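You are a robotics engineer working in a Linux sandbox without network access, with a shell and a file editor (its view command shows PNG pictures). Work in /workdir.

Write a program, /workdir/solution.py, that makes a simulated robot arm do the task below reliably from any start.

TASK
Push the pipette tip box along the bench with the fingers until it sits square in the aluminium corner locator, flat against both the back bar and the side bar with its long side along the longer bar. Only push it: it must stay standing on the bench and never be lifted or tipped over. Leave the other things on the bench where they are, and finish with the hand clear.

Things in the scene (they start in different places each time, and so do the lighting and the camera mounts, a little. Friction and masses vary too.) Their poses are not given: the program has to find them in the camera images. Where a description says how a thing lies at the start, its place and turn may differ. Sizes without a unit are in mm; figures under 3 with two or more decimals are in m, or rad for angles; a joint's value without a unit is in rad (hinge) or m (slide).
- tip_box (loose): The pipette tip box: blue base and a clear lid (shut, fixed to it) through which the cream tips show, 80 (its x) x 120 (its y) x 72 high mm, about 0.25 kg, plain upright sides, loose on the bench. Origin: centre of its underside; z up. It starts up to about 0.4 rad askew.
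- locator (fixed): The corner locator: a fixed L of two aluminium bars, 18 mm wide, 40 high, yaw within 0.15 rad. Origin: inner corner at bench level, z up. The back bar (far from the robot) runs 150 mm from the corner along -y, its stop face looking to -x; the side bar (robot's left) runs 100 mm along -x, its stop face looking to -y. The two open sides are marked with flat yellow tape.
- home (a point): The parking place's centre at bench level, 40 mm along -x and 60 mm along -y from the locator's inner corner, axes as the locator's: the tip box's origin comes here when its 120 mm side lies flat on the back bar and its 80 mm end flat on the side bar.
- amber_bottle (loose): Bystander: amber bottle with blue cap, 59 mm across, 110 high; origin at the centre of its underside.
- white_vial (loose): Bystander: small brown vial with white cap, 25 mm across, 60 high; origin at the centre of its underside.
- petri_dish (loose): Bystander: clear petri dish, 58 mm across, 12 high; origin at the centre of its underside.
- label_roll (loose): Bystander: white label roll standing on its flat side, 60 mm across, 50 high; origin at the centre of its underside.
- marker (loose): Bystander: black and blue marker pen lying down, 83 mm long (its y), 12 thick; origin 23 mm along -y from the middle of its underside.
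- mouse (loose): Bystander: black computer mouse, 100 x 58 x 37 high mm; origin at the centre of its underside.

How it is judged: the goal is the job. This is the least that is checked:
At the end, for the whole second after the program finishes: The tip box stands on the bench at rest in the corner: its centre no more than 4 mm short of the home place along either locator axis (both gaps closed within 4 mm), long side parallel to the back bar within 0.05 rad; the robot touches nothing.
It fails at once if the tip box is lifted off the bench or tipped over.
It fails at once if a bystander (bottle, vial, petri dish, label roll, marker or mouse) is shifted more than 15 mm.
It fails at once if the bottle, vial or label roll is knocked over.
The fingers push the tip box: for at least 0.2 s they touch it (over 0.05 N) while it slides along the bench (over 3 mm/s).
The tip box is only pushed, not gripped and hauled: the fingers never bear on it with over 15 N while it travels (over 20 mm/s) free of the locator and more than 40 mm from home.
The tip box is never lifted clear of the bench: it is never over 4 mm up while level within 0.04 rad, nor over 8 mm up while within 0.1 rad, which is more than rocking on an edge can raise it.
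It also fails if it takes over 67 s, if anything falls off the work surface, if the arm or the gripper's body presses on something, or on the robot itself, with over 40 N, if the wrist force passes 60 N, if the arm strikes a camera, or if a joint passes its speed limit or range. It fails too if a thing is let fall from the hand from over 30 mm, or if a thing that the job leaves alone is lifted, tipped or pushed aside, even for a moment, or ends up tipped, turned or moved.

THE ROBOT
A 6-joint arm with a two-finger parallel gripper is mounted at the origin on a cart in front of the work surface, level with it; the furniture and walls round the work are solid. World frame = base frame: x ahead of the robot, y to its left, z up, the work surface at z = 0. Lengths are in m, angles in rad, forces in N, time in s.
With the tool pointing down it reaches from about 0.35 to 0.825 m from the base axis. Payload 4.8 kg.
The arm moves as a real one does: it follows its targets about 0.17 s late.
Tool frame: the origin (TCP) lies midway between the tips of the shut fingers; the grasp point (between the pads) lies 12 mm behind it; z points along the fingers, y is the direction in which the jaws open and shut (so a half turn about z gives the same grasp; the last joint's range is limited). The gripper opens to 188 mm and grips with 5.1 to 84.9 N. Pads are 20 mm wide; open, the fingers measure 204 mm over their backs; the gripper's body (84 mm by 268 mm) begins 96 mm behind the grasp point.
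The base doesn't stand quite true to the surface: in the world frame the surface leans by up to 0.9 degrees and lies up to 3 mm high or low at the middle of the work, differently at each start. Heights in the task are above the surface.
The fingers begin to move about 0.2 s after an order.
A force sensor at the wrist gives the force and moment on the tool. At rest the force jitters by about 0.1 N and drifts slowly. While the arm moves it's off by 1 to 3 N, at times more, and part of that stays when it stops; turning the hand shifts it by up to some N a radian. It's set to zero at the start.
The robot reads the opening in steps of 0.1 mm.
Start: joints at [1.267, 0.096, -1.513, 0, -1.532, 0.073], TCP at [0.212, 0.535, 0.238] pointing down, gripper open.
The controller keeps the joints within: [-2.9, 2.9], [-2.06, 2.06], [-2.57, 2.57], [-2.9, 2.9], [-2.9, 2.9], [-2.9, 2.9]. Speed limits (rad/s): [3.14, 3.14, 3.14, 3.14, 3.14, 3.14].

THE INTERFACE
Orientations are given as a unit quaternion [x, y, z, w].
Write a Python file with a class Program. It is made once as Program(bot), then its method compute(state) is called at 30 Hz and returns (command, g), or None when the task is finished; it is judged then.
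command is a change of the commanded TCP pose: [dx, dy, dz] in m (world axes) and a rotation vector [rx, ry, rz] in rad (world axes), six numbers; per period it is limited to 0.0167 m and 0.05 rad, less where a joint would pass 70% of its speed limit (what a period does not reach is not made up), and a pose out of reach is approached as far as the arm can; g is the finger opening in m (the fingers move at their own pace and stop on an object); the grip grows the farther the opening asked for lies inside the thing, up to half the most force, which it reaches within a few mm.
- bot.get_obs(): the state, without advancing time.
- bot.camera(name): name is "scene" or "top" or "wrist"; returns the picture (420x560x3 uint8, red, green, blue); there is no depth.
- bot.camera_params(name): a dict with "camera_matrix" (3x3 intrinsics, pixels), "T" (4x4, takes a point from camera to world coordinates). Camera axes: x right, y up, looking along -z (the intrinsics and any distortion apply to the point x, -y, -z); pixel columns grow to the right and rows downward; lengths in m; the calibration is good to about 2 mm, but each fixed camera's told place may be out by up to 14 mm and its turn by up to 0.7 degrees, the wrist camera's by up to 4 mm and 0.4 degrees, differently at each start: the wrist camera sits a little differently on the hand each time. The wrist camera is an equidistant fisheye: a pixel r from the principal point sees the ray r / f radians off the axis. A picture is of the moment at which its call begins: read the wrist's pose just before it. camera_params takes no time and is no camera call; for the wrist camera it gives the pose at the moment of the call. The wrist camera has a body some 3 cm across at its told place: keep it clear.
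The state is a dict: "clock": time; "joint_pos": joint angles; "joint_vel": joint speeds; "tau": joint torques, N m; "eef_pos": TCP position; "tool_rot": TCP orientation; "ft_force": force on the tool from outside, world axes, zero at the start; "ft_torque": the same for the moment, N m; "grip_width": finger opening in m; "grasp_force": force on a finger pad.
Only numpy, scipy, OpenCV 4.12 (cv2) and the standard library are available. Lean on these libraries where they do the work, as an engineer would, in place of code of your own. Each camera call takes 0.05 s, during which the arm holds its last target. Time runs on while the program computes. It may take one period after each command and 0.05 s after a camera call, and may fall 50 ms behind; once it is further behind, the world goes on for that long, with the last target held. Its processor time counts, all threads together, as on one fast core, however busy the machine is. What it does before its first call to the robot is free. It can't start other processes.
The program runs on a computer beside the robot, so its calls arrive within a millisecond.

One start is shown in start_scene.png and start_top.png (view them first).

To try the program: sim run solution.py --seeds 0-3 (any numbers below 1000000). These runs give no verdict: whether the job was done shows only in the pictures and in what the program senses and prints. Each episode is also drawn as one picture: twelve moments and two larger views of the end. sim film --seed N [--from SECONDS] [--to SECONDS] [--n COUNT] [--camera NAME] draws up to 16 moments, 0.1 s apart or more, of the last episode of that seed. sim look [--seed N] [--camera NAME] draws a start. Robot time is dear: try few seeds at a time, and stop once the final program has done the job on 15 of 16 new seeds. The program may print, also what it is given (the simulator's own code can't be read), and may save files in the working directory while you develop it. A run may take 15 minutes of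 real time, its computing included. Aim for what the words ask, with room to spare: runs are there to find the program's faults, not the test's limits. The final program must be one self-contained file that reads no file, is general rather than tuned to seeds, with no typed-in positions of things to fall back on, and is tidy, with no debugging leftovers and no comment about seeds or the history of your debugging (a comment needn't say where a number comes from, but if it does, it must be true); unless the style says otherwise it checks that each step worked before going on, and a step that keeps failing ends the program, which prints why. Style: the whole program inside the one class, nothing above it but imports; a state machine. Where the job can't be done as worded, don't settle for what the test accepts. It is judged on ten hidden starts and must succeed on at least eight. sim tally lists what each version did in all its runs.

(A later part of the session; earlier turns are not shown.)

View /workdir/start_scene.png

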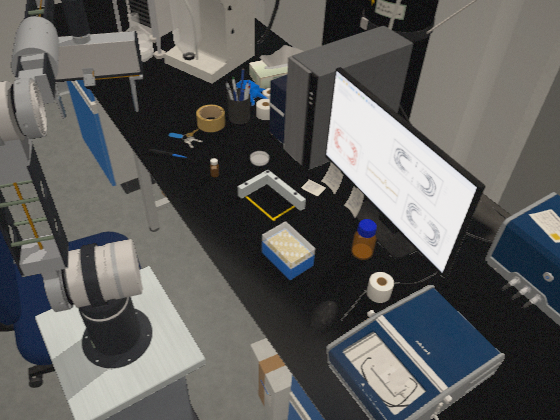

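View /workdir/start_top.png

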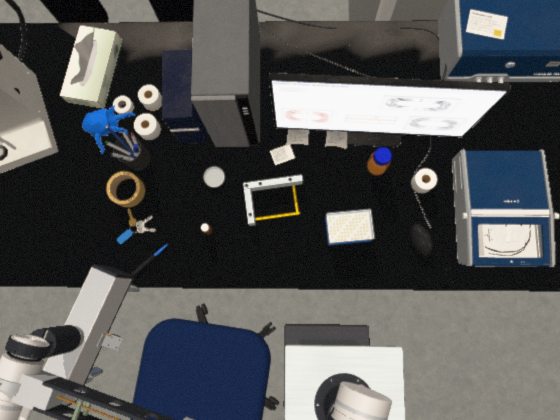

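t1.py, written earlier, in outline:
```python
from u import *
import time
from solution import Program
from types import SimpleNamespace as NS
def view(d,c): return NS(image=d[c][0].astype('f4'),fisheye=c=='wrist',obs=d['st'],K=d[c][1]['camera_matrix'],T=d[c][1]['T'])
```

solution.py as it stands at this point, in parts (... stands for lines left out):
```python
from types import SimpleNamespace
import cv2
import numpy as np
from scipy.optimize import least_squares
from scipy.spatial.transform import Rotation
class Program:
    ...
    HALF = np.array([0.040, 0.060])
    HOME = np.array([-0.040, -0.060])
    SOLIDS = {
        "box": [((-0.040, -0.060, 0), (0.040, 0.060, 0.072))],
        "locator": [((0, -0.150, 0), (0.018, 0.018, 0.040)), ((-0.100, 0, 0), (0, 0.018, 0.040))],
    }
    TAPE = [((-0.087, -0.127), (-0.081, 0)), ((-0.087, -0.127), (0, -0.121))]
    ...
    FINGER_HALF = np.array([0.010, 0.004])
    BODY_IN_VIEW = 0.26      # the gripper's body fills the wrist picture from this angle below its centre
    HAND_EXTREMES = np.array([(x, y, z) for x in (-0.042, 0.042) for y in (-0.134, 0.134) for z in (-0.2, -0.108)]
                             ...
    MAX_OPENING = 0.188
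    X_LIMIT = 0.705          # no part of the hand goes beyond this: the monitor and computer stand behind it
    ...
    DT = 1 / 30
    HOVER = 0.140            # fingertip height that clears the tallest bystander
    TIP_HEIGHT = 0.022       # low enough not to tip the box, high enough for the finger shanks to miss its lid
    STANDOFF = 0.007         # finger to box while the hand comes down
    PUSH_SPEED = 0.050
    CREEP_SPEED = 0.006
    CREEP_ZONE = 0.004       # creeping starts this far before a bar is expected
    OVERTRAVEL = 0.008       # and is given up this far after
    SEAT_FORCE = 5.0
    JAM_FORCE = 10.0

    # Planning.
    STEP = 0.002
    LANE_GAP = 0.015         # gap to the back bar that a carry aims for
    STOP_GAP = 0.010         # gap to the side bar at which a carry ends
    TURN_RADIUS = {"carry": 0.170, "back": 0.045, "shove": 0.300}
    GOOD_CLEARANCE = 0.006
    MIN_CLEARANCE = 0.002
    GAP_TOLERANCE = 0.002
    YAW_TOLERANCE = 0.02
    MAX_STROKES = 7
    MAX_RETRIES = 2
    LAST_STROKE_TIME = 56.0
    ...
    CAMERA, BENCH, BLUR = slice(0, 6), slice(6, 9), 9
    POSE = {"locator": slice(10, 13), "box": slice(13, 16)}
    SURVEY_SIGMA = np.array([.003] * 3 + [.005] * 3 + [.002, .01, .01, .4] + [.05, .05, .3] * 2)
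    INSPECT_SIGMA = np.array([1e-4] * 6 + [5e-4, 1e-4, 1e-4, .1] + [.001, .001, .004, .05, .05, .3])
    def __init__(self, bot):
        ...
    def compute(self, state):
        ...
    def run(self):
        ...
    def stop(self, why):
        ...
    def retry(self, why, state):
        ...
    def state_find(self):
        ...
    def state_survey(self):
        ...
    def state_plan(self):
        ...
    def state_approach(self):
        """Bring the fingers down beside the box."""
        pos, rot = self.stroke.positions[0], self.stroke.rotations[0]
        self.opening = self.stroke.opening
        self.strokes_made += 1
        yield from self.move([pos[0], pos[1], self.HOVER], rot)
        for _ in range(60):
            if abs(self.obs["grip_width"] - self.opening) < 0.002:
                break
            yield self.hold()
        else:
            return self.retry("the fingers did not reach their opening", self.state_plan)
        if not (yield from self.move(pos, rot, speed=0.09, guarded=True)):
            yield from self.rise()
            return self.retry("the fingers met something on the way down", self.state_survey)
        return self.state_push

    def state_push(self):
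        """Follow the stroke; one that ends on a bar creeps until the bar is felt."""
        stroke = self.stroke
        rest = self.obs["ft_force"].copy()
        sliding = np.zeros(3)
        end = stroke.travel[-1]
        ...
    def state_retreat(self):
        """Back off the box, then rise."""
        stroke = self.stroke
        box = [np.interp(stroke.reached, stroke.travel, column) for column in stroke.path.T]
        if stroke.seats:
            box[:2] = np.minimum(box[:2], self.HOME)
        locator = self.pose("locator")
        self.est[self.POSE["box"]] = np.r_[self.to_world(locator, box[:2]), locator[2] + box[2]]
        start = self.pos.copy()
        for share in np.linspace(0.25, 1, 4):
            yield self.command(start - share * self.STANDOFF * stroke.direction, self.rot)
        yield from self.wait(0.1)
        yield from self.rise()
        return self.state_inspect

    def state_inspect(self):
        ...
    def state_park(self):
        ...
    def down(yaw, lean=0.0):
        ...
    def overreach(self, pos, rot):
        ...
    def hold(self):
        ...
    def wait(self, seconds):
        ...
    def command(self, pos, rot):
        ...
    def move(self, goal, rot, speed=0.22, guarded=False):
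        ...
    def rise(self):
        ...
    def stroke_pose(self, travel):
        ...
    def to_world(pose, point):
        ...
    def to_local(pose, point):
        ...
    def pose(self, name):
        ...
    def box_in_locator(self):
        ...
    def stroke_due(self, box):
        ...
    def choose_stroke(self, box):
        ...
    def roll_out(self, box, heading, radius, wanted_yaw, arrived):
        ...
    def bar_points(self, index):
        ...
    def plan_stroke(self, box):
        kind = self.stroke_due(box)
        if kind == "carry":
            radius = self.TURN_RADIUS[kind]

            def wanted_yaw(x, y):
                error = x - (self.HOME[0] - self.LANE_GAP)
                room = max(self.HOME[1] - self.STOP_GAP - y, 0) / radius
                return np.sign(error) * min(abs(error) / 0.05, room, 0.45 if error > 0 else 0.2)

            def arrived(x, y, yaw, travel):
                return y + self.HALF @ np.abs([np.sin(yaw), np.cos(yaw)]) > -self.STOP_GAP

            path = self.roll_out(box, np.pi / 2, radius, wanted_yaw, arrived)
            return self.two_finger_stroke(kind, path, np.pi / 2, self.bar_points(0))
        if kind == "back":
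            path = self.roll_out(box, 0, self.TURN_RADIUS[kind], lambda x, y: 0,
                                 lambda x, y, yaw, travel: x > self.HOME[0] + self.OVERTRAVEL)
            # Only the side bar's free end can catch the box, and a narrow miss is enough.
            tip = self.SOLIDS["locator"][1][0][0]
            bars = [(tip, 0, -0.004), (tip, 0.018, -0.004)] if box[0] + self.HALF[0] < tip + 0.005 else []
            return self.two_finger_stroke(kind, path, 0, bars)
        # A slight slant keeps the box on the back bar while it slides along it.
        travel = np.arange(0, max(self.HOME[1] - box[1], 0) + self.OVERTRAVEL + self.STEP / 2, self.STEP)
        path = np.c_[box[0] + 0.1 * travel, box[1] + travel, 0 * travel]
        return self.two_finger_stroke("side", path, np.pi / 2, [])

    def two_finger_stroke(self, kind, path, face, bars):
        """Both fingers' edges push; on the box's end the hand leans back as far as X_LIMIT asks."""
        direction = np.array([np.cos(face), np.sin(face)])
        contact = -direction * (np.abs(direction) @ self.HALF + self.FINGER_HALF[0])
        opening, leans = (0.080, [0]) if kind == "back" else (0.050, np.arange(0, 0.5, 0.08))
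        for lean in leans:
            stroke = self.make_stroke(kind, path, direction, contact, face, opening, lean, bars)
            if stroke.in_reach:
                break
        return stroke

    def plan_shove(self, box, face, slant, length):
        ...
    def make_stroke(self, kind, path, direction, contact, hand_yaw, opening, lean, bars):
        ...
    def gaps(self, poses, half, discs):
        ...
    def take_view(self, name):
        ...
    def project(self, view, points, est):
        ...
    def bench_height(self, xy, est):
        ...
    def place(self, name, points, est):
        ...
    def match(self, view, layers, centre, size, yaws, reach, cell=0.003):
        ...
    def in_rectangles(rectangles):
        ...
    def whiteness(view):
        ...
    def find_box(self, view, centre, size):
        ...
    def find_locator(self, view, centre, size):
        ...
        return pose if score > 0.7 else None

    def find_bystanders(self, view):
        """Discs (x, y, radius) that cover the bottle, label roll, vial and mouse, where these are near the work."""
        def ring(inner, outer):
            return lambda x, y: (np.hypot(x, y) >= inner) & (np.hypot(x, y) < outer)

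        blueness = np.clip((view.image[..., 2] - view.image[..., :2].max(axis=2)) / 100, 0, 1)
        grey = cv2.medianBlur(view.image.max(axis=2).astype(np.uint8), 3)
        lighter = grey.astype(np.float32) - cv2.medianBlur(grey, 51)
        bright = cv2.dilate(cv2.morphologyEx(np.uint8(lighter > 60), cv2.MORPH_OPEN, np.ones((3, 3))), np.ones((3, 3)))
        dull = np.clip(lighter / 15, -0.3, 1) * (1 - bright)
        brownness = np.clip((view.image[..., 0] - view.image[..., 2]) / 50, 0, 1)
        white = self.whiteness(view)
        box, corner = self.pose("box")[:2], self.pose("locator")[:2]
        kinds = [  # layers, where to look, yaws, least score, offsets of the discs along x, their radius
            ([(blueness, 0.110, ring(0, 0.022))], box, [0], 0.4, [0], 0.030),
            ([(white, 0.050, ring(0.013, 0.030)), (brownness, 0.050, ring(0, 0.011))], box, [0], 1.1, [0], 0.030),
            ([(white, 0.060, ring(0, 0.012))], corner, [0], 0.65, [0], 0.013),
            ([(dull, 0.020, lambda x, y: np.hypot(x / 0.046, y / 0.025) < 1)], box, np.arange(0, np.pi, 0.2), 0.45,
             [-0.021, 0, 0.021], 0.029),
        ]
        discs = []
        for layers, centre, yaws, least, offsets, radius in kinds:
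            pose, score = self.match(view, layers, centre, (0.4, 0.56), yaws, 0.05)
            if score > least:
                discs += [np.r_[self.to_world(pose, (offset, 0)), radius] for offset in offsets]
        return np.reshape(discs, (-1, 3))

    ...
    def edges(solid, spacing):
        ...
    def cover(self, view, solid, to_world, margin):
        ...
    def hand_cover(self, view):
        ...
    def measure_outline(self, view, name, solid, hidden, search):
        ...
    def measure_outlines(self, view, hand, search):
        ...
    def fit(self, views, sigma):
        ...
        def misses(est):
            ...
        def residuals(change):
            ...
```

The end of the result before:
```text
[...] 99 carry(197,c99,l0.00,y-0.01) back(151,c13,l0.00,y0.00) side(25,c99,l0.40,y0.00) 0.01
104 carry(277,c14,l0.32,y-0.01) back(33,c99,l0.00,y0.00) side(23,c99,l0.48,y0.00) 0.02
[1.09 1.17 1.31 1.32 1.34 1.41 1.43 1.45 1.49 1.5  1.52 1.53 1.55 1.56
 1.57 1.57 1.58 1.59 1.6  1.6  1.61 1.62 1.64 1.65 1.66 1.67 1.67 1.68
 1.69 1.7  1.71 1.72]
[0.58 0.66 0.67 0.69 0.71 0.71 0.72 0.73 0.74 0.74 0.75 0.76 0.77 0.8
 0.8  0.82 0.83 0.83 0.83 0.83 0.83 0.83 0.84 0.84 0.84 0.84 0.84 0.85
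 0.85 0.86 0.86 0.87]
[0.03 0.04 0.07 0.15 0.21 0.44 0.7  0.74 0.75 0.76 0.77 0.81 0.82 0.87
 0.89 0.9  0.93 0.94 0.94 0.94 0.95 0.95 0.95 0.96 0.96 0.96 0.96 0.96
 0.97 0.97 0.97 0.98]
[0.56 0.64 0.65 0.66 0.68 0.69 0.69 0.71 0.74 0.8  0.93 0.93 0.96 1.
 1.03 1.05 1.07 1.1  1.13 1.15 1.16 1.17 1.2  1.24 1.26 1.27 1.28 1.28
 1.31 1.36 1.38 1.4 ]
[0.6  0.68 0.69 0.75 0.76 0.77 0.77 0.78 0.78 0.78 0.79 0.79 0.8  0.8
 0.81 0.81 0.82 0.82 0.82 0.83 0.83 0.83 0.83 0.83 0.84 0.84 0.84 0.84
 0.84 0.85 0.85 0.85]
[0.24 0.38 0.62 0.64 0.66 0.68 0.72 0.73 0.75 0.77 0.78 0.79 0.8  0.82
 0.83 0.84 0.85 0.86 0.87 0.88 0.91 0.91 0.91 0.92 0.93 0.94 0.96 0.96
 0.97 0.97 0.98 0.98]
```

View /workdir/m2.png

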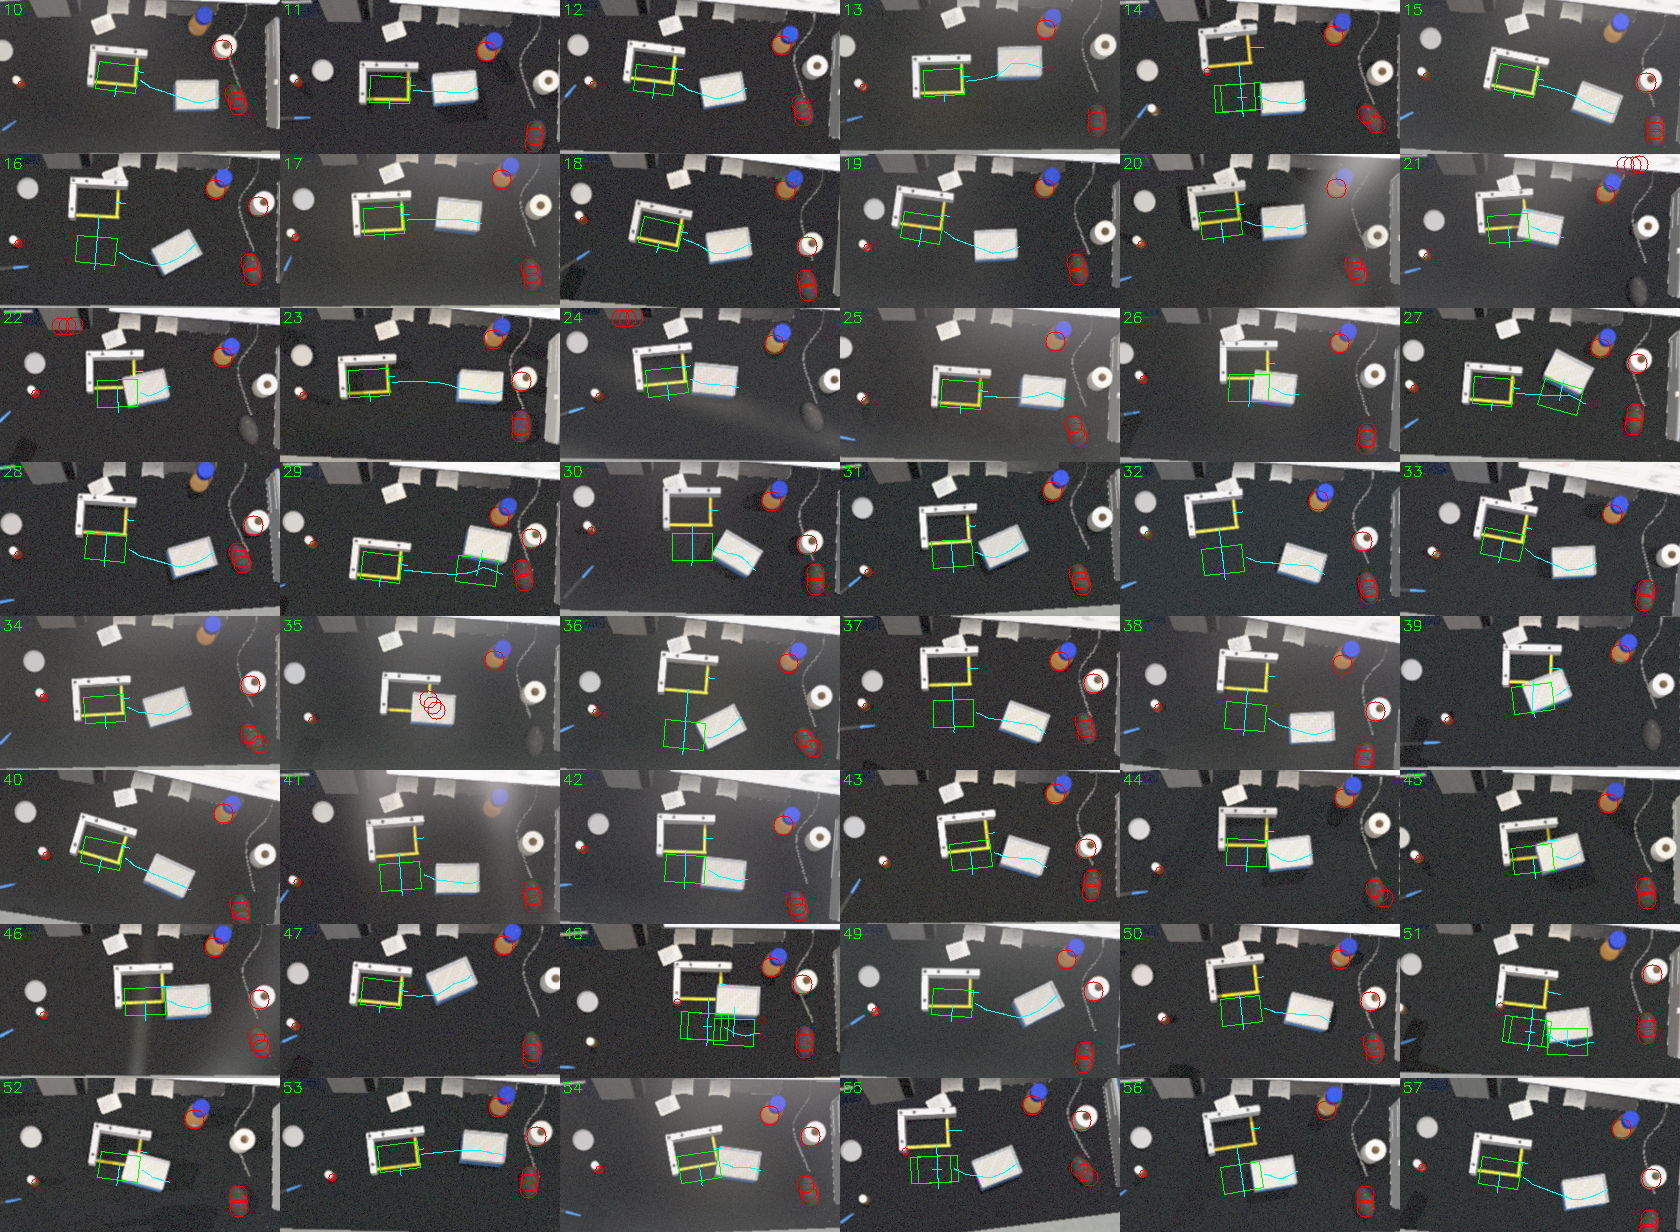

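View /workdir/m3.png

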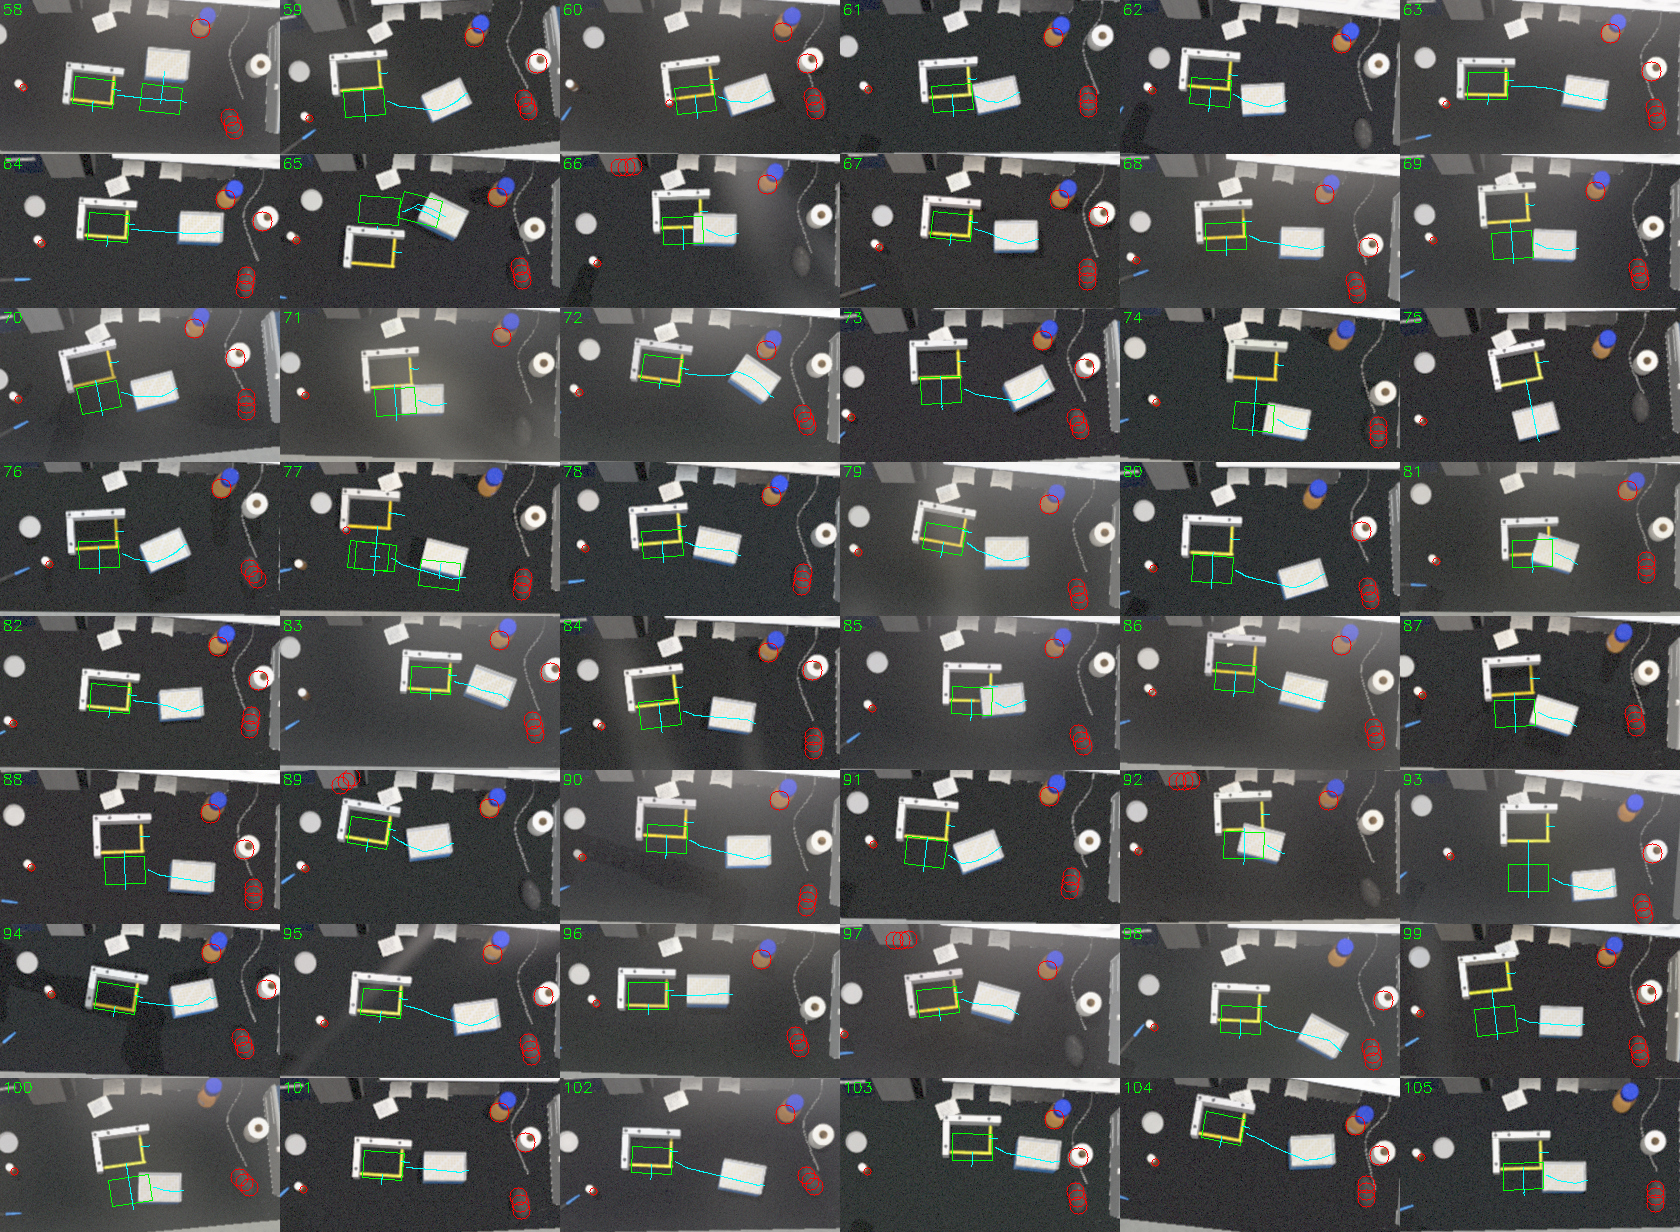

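```bash
cd /workdir; python3 - <<'E'
s=open('solution.py').read()
a=s.index("        blueness = np.clip"); b=s.index("        box, corner = self.pose")
s=s[:a]+'''        elsewhere = ~np.any([self.cover(view, solid, lambda p, name=name: self.place(name, p, self.est), 2)
                             for name, parts in self.SOLIDS.items() for solid in parts], axis=0)
        white = self.whiteness(view) * elsewhere
        blueness = np.clip((view.image[..., 2] - view.image[..., :2].max(axis=2)) / 100, 0, 1) * elsewhere
        brownness = np.clip((view.image[..., 0] - view.image[..., 2]) / 50, 0, 1) * elsewhere
        # The black mouse is only a little lighter than the bench round it.
        grey = cv2.medianBlur(view.image.max(axis=2).astype(np.uint8), 3)
        lighter = grey.astype(np.float32) - cv2.medianBlur(grey, 51)
        bright = cv2.morphologyEx(np.uint8((lighter > 60) | (grey > 130)), cv2.MORPH_OPEN, np.ones((3, 3)))
        dull = np.clip(lighter / 15, -0.3, 1) * (1 - cv2.dilate(bright, np.ones((3, 3)))) * elsewhere
'''+s[b:]
s=s.replace("box, [0], 0.4, [0], 0.030","box, [0], 0.25, [0], 0.030").replace("box, [0], 1.1, [0]","box, [0], 0.85, [0]")
s=s.replace('''            return self.two_finger_stroke(kind, path, np.pi / 2, self.bar_points(0))
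''','''            stroke = self.two_finger_stroke(kind, path, np.pi / 2, self.bar_points(0))
            if path[-1, 0] > self.HOME[0]:      # it would end behind the back bar
                stroke.clearance = -1.0
            return stroke
''')
open('solution.py','w').write(s)
E
python3 t2.py | grep -v "^[0-9]* carry[^ ]* back[^ ]* side"
cat > dbg_tail.py <<'E'

import pickle,time
Base=Program
class Program(Base):
    def __init__(s,bot):
        super().__init__(bot); s.L=[]; s.V=[]; s.S=[]
        np.set_printoptions(precision=4,suppress=True,linewidth=200)
    def take_view(s,n):
        v=super().take_view(n); s.V.append(v); return v
    def fit(s,views,sig):
        e=s.est.copy(); t=time.process_time(); r=super().fit(views,sig)
        for v in views: v.est=s.est.copy(); v.prior=e
        print('  fit',r,s.est if len(views)>1 else '', 'vs predicted',s.est[10:]-e[10:],'%.2fs'%(time.process_time()-t)); return r
    def choose_stroke(s,b):
        k=super().choose_stroke(b)
        if k: print('  ->',k.kind,'len %.3f lean %.2f open %.3f clear %.3f'%(k.travel[-1],k.lean,k.opening,k.clearance)); s.S.append(k)
        return k
    def compute(s,st):
        r=super().compute(st)
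        g=s.machine.gi_yieldfrom
        s.L.append((g.gi_code.co_name if g else '',st,s.pos.copy()))
        if r is None:
            for v in s.V: v.image=v.image.astype('u1')
            n='d/r%d.pkl'%int(abs(s.V[0].T[0,3])*1e5); print(n,s.seated)
            pickle.dump(dict(L=s.L,V=s.V,S=s.S,wc=s.work_centre,by=s.bystanders),open(n,'wb'))
        return r
E
cat solution.py dbg_tail.py > dbg.py; sim run dbg.py --seeds 2
```

```text
27 shove(67,c52,l0.00,y-0.20) carry(211,c14,l0.00,y0.00) back(31,c99,l0.00,y0.00) side(23,c99,l0.00,y0.00) 0.23
29 shove(77,c23,l0.00,y0.00) carry(295,c14,l0.00,y0.00) back(31,c99,l0.00,y0.00) side(25,c99,l0.00,y0.00) 0.22
58 shove(97,c84,l0.00,y0.00) carry(209,c15,l0.00,y0.00) back(31,c99,l0.00,y0.00) side(23,c99,l0.00,y0.00) 0.33
65 shove(127,c24,l0.00,y-0.00) carry(171,c14,l0.00,y0.00) back(31,c99,l0.00,y0.00) side(25,c99,l0.00,y0.00) 0.59
75 back(191,c23,l0.00,y0.00) side(33,c99,l0.32,y0.00) 0.00
86 carry(211,c53,l0.08,y-0.01) back(77,c99,l0.00,y0.00) NONE side -1.000 0.96
[1.09 1.17 1.31 1.32 1.34 1.41 1.43 1.45 1.49 1.5  1.52 1.53 1.55 1.56
 1.57 1.57 1.58 1.59 1.6  1.6  1.61 1.62 1.64 1.65 1.66 1.67 1.67 1.68
 1.69 1.7  1.71 1.72]
[0.58 0.66 0.67 0.69 0.71 0.71 0.72 0.73 0.74 0.74 0.75 0.76 0.77 0.8
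 0.8  0.82 0.83 0.83 0.83 0.83 0.83 0.83 0.84 0.84 0.84 0.84 0.84 0.85
 0.85 0.86 0.86 0.87]
[0.   0.01 0.07 0.15 0.21 0.44 0.7  0.74 0.75 0.76 0.77 0.81 0.82 0.87
 0.89 0.9  0.93 0.94 0.94 0.94 0.95 0.95 0.95 0.96 0.96 0.96 0.96 0.96
 0.97 0.97 0.97 0.98]
[0.53 0.63 0.64 0.64 0.65 0.65 0.66 0.67 0.71 0.8  0.93 0.93 0.96 1.
 1.03 1.05 1.07 1.1  1.13 1.15 1.16 1.17 1.2  1.24 1.26 1.27 1.28 1.28
 1.31 1.36 1.38 1.4 ]
[0.39 0.52 0.67 0.75 0.76 0.77 0.77 0.78 0.78 0.78 0.79 0.79 0.8  0.8
 0.81 0.81 0.82 0.82 0.82 0.83 0.83 0.83 0.83 0.83 0.84 0.84 0.84 0.84
 0.84 0.85 0.85 0.85]
[0.13 0.28 0.55 0.64 0.66 0.68 0.72 0.73 0.75 0.77 0.78 0.79 0.8  0.82
 0.83 0.84 0.85 0.86 0.87 0.88 0.91 0.91 0.91 0.92 0.93 0.94 0.96 0.96
 0.97 0.97 0.98 0.98]
seed 2: ran (32.68 s, 0.32 s of it while the program computed)
  peaks (forces smoothed over 0.04 s; joint_speed as a share of its limit): {'wrist_N': 10.38, 'joint_speed': 0.49}
  printed:
      fit True [-0.0007  0.0041 -0.0006 -0.0101 -0.0002  0.0001  0.0005  0.0078 -0.0062 -0.0437  0.6039  0.2588 -0.116   0.5169  0.0057 -0.3184] vs predicted [-0.0001 -0.0002  0.004  -0.0001 -0.0013 -0.0184] 0.28s
    5.6 s: gaps 17.2 mm (back), 201.5 mm (side), askew -0.202 rad
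      -> carry len 0.199 lean 0.00 open 0.050 clear 0.015
      fit True  vs predicted [ 0.0009 -0.0006  0.0019  0.0011 -0.0008 -0.0027] 0.15s
    15.0 s: gaps 14.8 mm (back), 9.8 mm (side), askew -0.004 rad
      -> back len 0.031 lean 0.00 open 0.080 clear 0.140
      fit True  vs predicted [-0.      0.0006 -0.0035 -0.0006 -0.0007  0.0025] 0.13s
    22.6 s: gaps 0.2 mm (back), 11.3 mm (side), askew 0.006 rad
      -> side len 0.027 lean 0.00 open 0.050 clear 0.119
      fit True  vs predicted [ 0.0007 -0.0004  0.0026 -0.0005 -0.0015 -0.0009] 0.14s
    30.5 s: gaps 1.2 mm (back), 1.2 mm (side), askew -0.004 rad
    Done: the box is home.
    d/r26353.pkl {'side', 'back'}
seed 2 drawn, picture: /workdir/pics/film_9_2.png
1 run
```

View /workdir/pics/film_9_2.png

```bash
cd /workdir; cat > an.py <<'E'
from t1 import *
import sys
def load(n): return pickle.load(open(f'd/{n}.pkl','rb'))
def views(D,ids):
    o=[]
    for i in ids:
        v=D['V'][i]; v.image=v.image.astype('f4'); P=Program(None); P.est=v.est; P.work_centre=D['wc']; o.append(draw(P,v))
    return o
def plot(D):
    L=D['L']; W=1600; im=np.full((500,W,3),255,'u1'); T=L[-1][1]['clock']
    for f in range(-15,16,5): cv2.line(im,(0,250-f*15),(W,250-f*15),(220,220,220))
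    for k,c in enumerate([(0,0,255),(0,160,0),(255,0,0)]):
        cv2.polylines(im,[np.array([(l[1]['clock']/T*W,250-15*l[1]['ft_force'][k]) for l in L],'i4')],False,c)
    p=''
    for l in L:
        if l[0]!=p: p=l[0]; x=int(l[1]['clock']/T*W); cv2.line(im,(x,0),(x,500),(180,180,180)); cv2.putText(im,p[6:10],(x,15+15*(hash(p)%3)),0,.4,(0,0,0))
    return im
if __name__=='__main__':
    D=load(sys.argv[1]); o=views(D,[-4,-3,-2,-1])
    cv2.imwrite('m.png',np.vstack([cv2.resize(np.vstack([np.hstack(o[:2]),np.hstack(o[2:])]),(1600,1200),interpolation=cv2.INTER_AREA),plot(D)]))
    L=D['L']
    ends=[i for i in range(1,len(L)) if L[i-1][0]=='state_push' and L[i][0]!='state_push']
    if len(sys.argv)>2:
      for i in ends[1:]:
        for l in L[i-30:i+12:2]: print(l[0],'%.2f'%l[1]['clock'],l[1]['eef_pos']*1e3,(l[2]-l[1]['eef_pos'])*1e3,l[1]['ft_force'].round(1))
E
python3 an.py r26353 1
```

View /workdir/m.png

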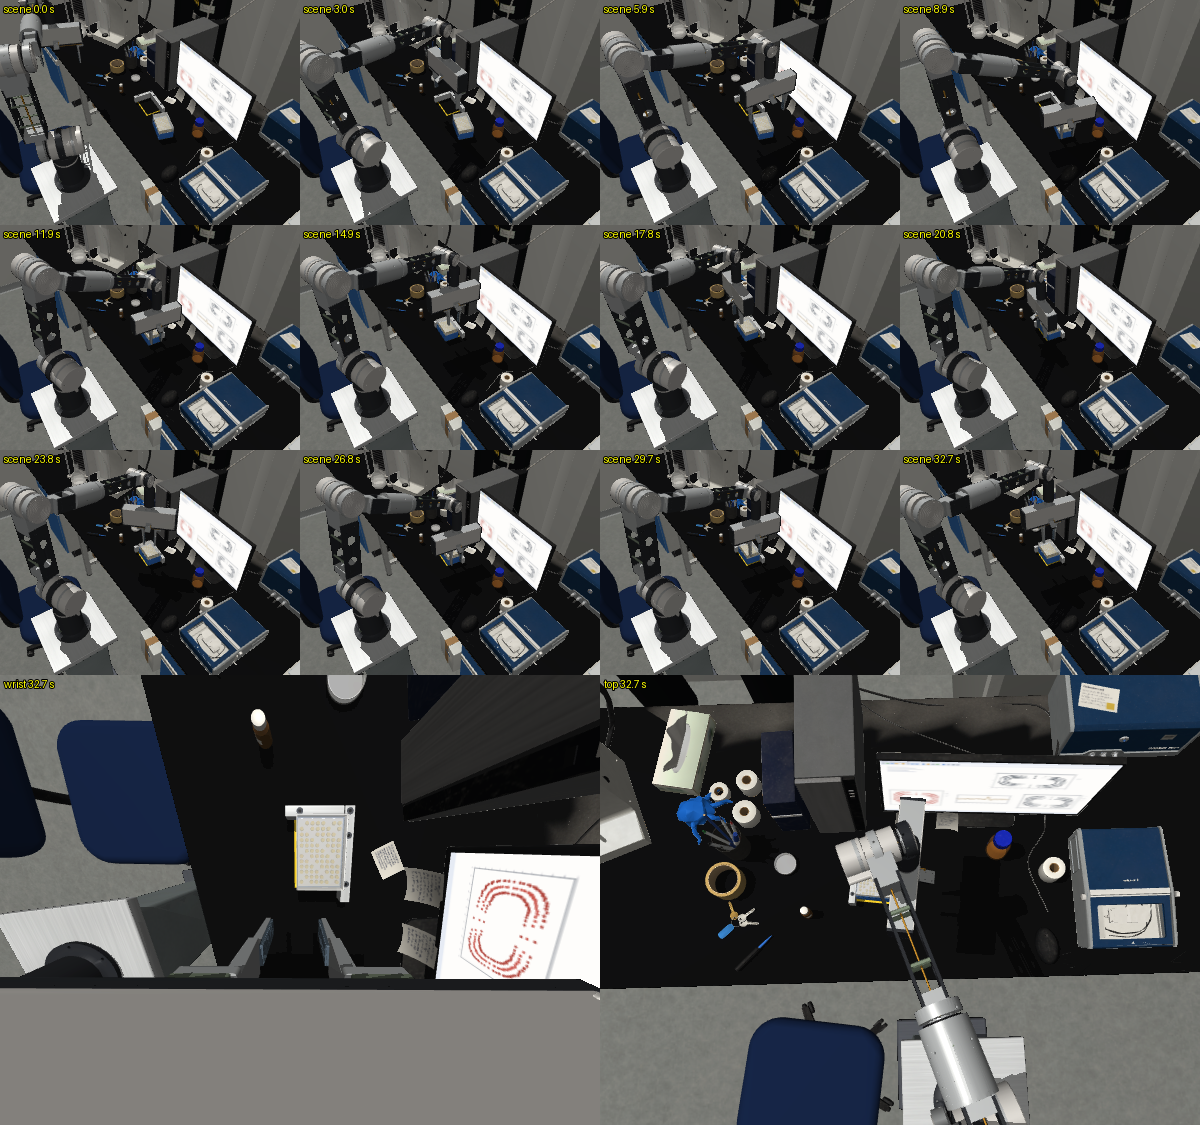

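```text
[('box', np.int64(136), 136, 0.2), ('locator', np.int64(57), 57, 0.33), ('locator', np.int64(0), 0, 0)]
[('box', np.int64(79), 79, 0.16), ('locator', np.int64(94), 91, 0.39), ('locator', np.int64(28), 28, 0.17)]
[('box', np.int64(47), 47, 0.05), ('locator', np.int64(58), 58, 0.13), ('locator', np.int64(34), 34, 0.31)]
[('box', np.int64(45), 45, 0.07), ('locator', np.int64(53), 53, 0.22), ('locator', np.int64(38), 38, 0.28)]
state_push 19.98 [500.1373 200.0295  21.5244] [ 2.9044 -0.3633  0.4808] [-0.5 -0.2 -0.5]
state_push 20.05 [500.9689 199.8275  21.5918] [ 2.6604 -0.2285  0.4185] [-0.6 -0.1 -0.3]
state_push 20.12 [501.6279 199.6182  21.6458] [ 2.5134 -0.0779  0.3688] [-0.6 -0.1 -0.4]
state_push 20.18 [502.1518 199.4462  21.6902] [2.4354 0.043  0.3283] [-0.8  0.1 -0.4]
state_push 20.25 [502.588  199.3005  21.6982] [2.3989 0.1429 0.3237] [-0.6 -0.  -0.5]
state_push 20.32 [502.9785 199.1787  21.7302] [2.4057 0.2192 0.2951] [-0.7 -0.1 -0.3]
state_push 20.38 [503.3176 199.0663  21.7342] [2.464  0.2861 0.2944] [-0.8 -0.2 -0.6]
state_push 20.45 [503.6281 198.9746  21.7616] [2.5509 0.3323 0.2705] [-0.7 -0.2 -0.4]
state_push 20.52 [503.9577 198.9029  21.7316] [2.6188 0.3584 0.3039] [-0.9 -0.2 -0.7]
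state_push 20.58 [504.4231 198.8664  21.7565] [2.5507 0.3493 0.2824] [-0.6 -0.2 -0.8]
state_push 20.65 [505.0038 198.8822  21.7685] [2.3675 0.288  0.2738] [-0.8  0.  -0.2]
state_push 20.72 [505.749  198.9944  21.796 ] [2.0196 0.1303 0.2496] [-0.4 -0.1 -0.5]
state_push 20.78 [506.3054 199.0487  21.7959] [1.8607 0.0305 0.2532] [-0.7 -0.2 -0.3]
state_push 20.85 [506.7409 199.0341  21.7786] [ 1.8225 -0.0005  0.2738] [-1.2 -0.5 -0. ]
state_push 20.92 [506.9038 198.981   21.7164] [2.0571 0.0071 0.3394] [-3.  -0.5  1.4]
state_retreat 20.98 [506.9189 198.9928  21.7043] [0.5021 0.1717 0.3532] [-6.2 -1.1  4. ]
state_retreat 21.05 [506.9372 199.001   21.7036] [-2.9935  0.562   0.354 ] [-8.9 -1.2  6.3]
state_retreat 21.12 [506.932  198.9808  21.6988] [-4.727   0.7813  0.3588] [-8.8 -1.3  6.1]
state_retreat 21.18 [506.9279 198.9877  21.7117] [-4.7228  0.7744  0.3459] [-5.   0.5  2.8]
state_retreat 21.25 [506.8145 198.8764  21.5999] [-4.6095  0.8857  2.467 ] [-0.5  0.1 -0.2]
state_retreat 21.32 [506.0142 198.914   21.5354] [-3.8091  0.8481  8.4228] [-0.3  0.4 -0.2]
state_push 27.93 [549.0451 131.5239  22.1802] [1.4445 1.7236 0.3827] [-0.4 -0.5 -0.4]
state_push 28.00 [549.1071 131.9005  22.2007] [1.4691 1.7396 0.3604] [ 0.  -0.5 -0.4]
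state_push 28.07 [549.1393 132.2737  22.1979] [1.5236 1.7589 0.3615] [-0.1 -0.7 -0.3]
state_push 28.13 [549.2912 132.6682  22.1998] [1.4583 1.7569 0.3579] [-0.5 -0.9  0. ]
state_push 28.20 [549.6994 133.1576  22.2469] [1.1368 1.6601 0.3089] [-0.4 -0.7  0.2]
state_push 28.27 [549.9756 133.6101  22.2281] [0.9472 1.6002 0.3261] [-0.4 -0.6  0.2]
state_push 28.33 [550.1552 133.9422  22.2312] [0.8542 1.6606 0.3211] [-0.9 -1.7  0.5]
state_push 28.40 [550.2514 133.8775  22.1652] [0.8447 2.1178 0.3855] [-0.9 -1.3  0.4]
state_push 28.47 [550.492  133.8205  22.1261] [0.6907 2.5674 0.4228] [-0.8 -1.4 -0. ]
state_push 28.53 [550.6051 133.7851  22.0796] [0.6642 2.9953 0.4675] [-1.2 -1.6  0.4]
state_push 28.60 [550.937  133.7228  22.0492] [0.419  3.4502 0.4962] [-1.  -1.6 -0. ]
state_push 28.67 [551.4113 133.6213  22.0611] [0.0314 3.9442 0.4826] [-0.6 -1.6 -0. ]
state_push 28.73 [551.7946 133.5934  22.1369] [-0.2654  4.3647  0.405 ] [-0.1 -2.5  0.1]
state_push 28.80 [551.8382 133.6551  22.1425] [-0.2223  4.6955  0.3976] [-1.3 -4.5  0.8]
state_push 28.87 [551.9112 133.6342  22.1896] [-0.2087  5.1089  0.3488] [-2.3 -4.7  1.5]
state_retreat 28.93 [551.994  133.6256  22.2183] [-0.4534  3.5759  0.3192] [-3.7 -5.7  2.1]
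state_retreat 29.00 [551.9901 133.6763  22.1958] [-0.86    0.0494  0.3417] [-4.2 -8.   3.4]
state_retreat 29.07 [551.9838 133.6785  22.1954] [-1.0589 -1.6908  0.3421] [-4.2 -7.9  3.3]
state_retreat 29.13 [552.0241 133.6511  22.184 ] [-1.0992 -1.6634  0.3535] [-4.7 -5.2  2.7]
state_retreat 29.20 [552.0826 133.7445  22.095 ] [-1.1577 -1.7567  2.4438] [-3.3 -4.8  2.3]
state_retreat 29.27 [552.0493 133.8027  22.0434] [-1.1244 -1.8149  8.3626] [-2.9 -4.6  2.7]
```

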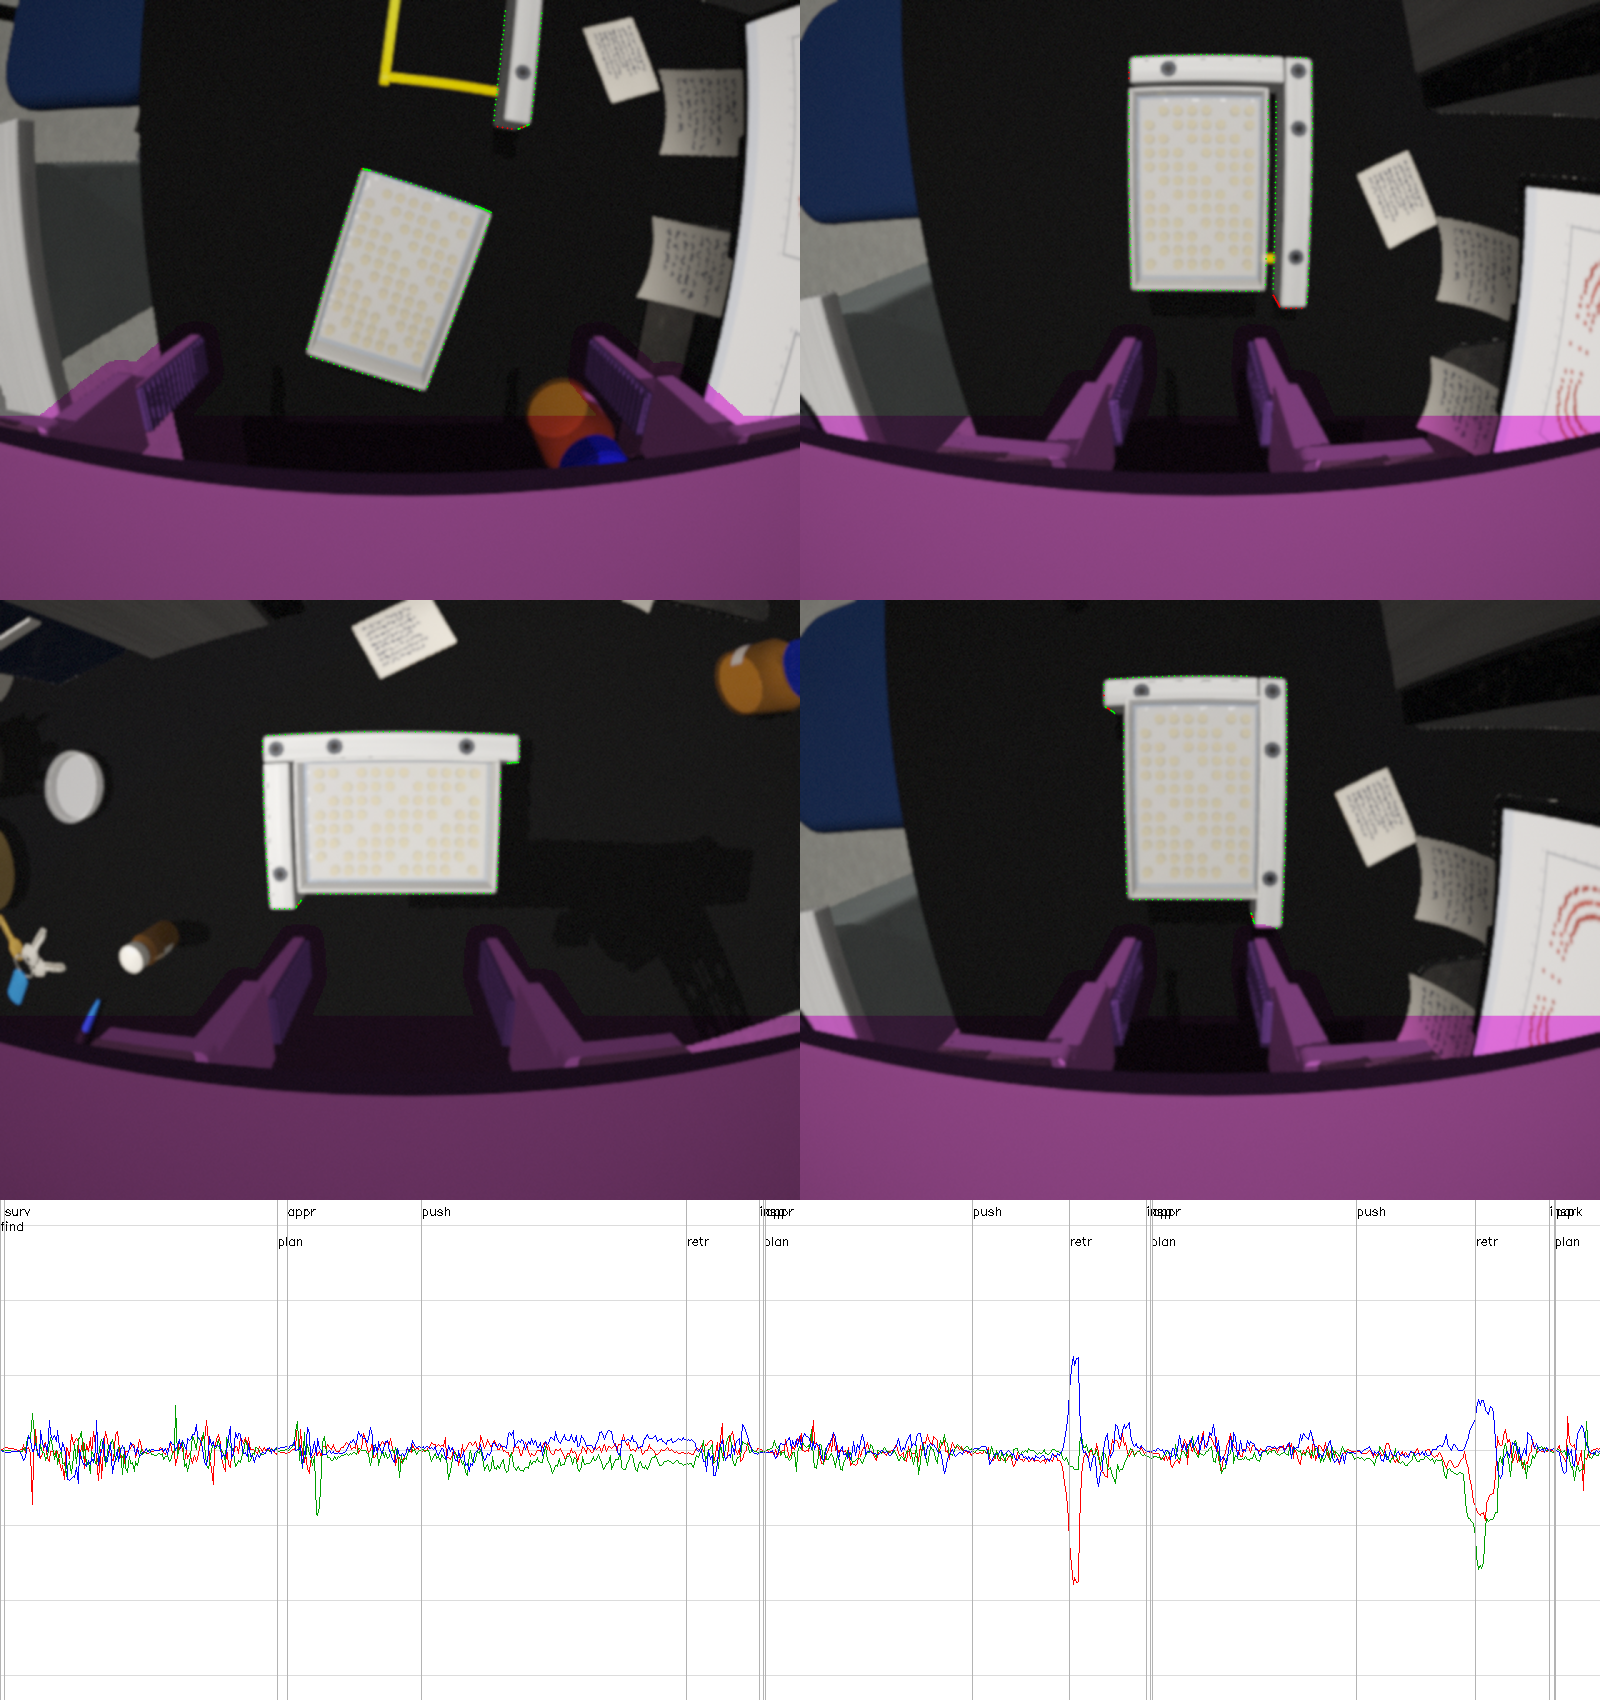

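```bash
cd /workdir; python3 - <<'E'
s=open('solution.py').read()
a=s.index("        start = self.pos.copy()\n"); b=s.index("        yield from self.rise()\n        return self.state_inspect")
s=s[:a]+'''        # Rising while still touching would drag the box's edge up, so wait until the hand has really backed off.
        start, touch = self.pos.copy(), np.array(self.obs["eef_pos"])
        for tick in range(1, 46):
            if tick > 8 and (touch - self.obs["eef_pos"]) @ stroke.direction > 0.6 * self.STANDOFF:
                break
            yield self.command(start - min(0.0015 * tick, 0.012) * stroke.direction, self.rot)
        else:
            print("Failed: the hand cannot back off the box")
            return None
'''+s[b:]
s=s.replace('''        # A slight slant keeps the box on the back bar while it slides along it.
''','''        # A slight slant keeps the box on the back bar; starting off centre keeps the fingers away from that bar.
''')
s=s.replace("np.c_[box[0] + 0.1 * travel,","np.c_[box[0] - 0.004 + 0.08 * travel,")
s=s.replace('''        opening, leans = (0.080, [0]) if kind == "back" else (0.050, np.arange(0, 0.5, 0.08))
        for lean in leans:
''','''        opening = self.OPENING[kind]
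        for lean in [0] if kind == "back" else np.arange(0, 0.5, 0.08):
''')
s=s.replace('''    TURN_RADIUS =''','''    OPENING = {"carry": 0.050, "back": 0.080, "side": 0.036}
    TURN_RADIUS =''')
open('solution.py','w').write(s)
E
cat solution.py dbg_tail.py > dbg.py; sim run dbg.py --seeds 29;  sim run dbg.py --seeds 86
```

```text
seed 29: ran (42.38 s, 0.67 s of it while the program computed)
  peaks (forces smoothed over 0.04 s; joint_speed as a share of its limit): {'wrist_N': 9.81, 'joint_speed': 0.52}
  printed:
      fit True [ 0.0007  0.0025 -0.0045 -0.0043 -0.0022 -0.0005  0.0014  0.0035 -0.0183  0.2493  0.5243  0.2675 -0.0588  0.5377 -0.101  -0.1487] vs predicted [ 0.0013 -0.0035 -0.0188 -0.0003 -0.003  -0.0287] 0.34s
    5.7 s: gaps -75.0 mm (back), 307.1 mm (side), askew -0.090 rad
      -> shove len 0.067 lean 0.00 open 0.106 clear 0.025
      fit True  vs predicted [ 0.      0.0041  0.0001  0.0015 -0.0034  0.0063] 0.18s
    12.6 s: gaps -17.4 mm (back), 306.3 mm (side), askew 0.006 rad
      -> carry len 0.307 lean 0.00 open 0.050 clear 0.014
      fit True  vs predicted [ 0.0027 -0.0032  0.0046  0.0013 -0.     -0.0277] 0.19s
    24.3 s: gaps 16.7 mm (back), 6.7 mm (side), askew -0.029 rad
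      -> back len 0.033 lean 0.00 open 0.080 clear 0.130
      fit True  vs predicted [-0.0004 -0.0004 -0.0009 -0.0013  0.0002  0.    ] 0.15s
    31.9 s: gaps 0.9 mm (back), 6.2 mm (side), askew 0.001 rad
      -> side len 0.021 lean 0.00 open 0.036 clear 0.116
      fit True  vs predicted [ 0.001   0.0003  0.0005  0.0037 -0.0008  0.004 ] 0.17s
    40.2 s: gaps 1.2 mm (back), 1.0 mm (side), askew 0.004 rad
    Done: the box is home.
    d/r28068.pkl {'side', 'back'}
seed 29 drawn, picture: /workdir/pics/film_10_29.png
1 run
seed 86: ran (34.22 s, 0.32 s of it while the program computed)
  peaks (forces smoothed over 0.04 s; joint_speed as a share of its limit): {'wrist_N': 7.43, 'joint_speed': 0.48}
  printed:
      fit True [ 0.002   0.0012 -0.0058 -0.0043 -0.0005  0.0001  0.0011 -0.0088 -0.0104  0.078   0.6689  0.2341 -0.0341  0.527  -0.0292 -0.1729] vs predicted [-0.0041 -0.0039  0.0059 -0.002  -0.0032  0.0071] 0.30s
    5.8 s: gaps 92.9 mm (back), 208.0 mm (side), askew -0.139 rad
      -> carry len 0.209 lean 0.00 open 0.050 clear 0.049
      fit True  vs predicted [ 0.0007 -0.0004  0.0039  0.0005 -0.0008 -0.0107] 0.15s
    15.4 s: gaps 56.8 mm (back), 9.5 mm (side), askew -0.024 rad
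      -> back len 0.073 lean 0.00 open 0.080 clear 0.183
      fit True  vs predicted [ 0.0002  0.0002 -0.0015 -0.0007  0.0001 -0.0011] 0.12s
    24.1 s: gaps 0.8 mm (back), 9.7 mm (side), askew 0.000 rad
      -> side len 0.025 lean 0.48 open 0.036 clear 0.169
      fit True  vs predicted [ 0.0021 -0.0004 -0.0018  0.0051 -0.0007  0.0037] 0.15s
    32.0 s: gaps 0.7 mm (back), 0.3 mm (side), askew 0.005 rad
    Done: the box is home.
    d/r27673.pkl {'side', 'back'}
seed 86 drawn, picture: /workdir/pics/film_11_86.png
1 run
```

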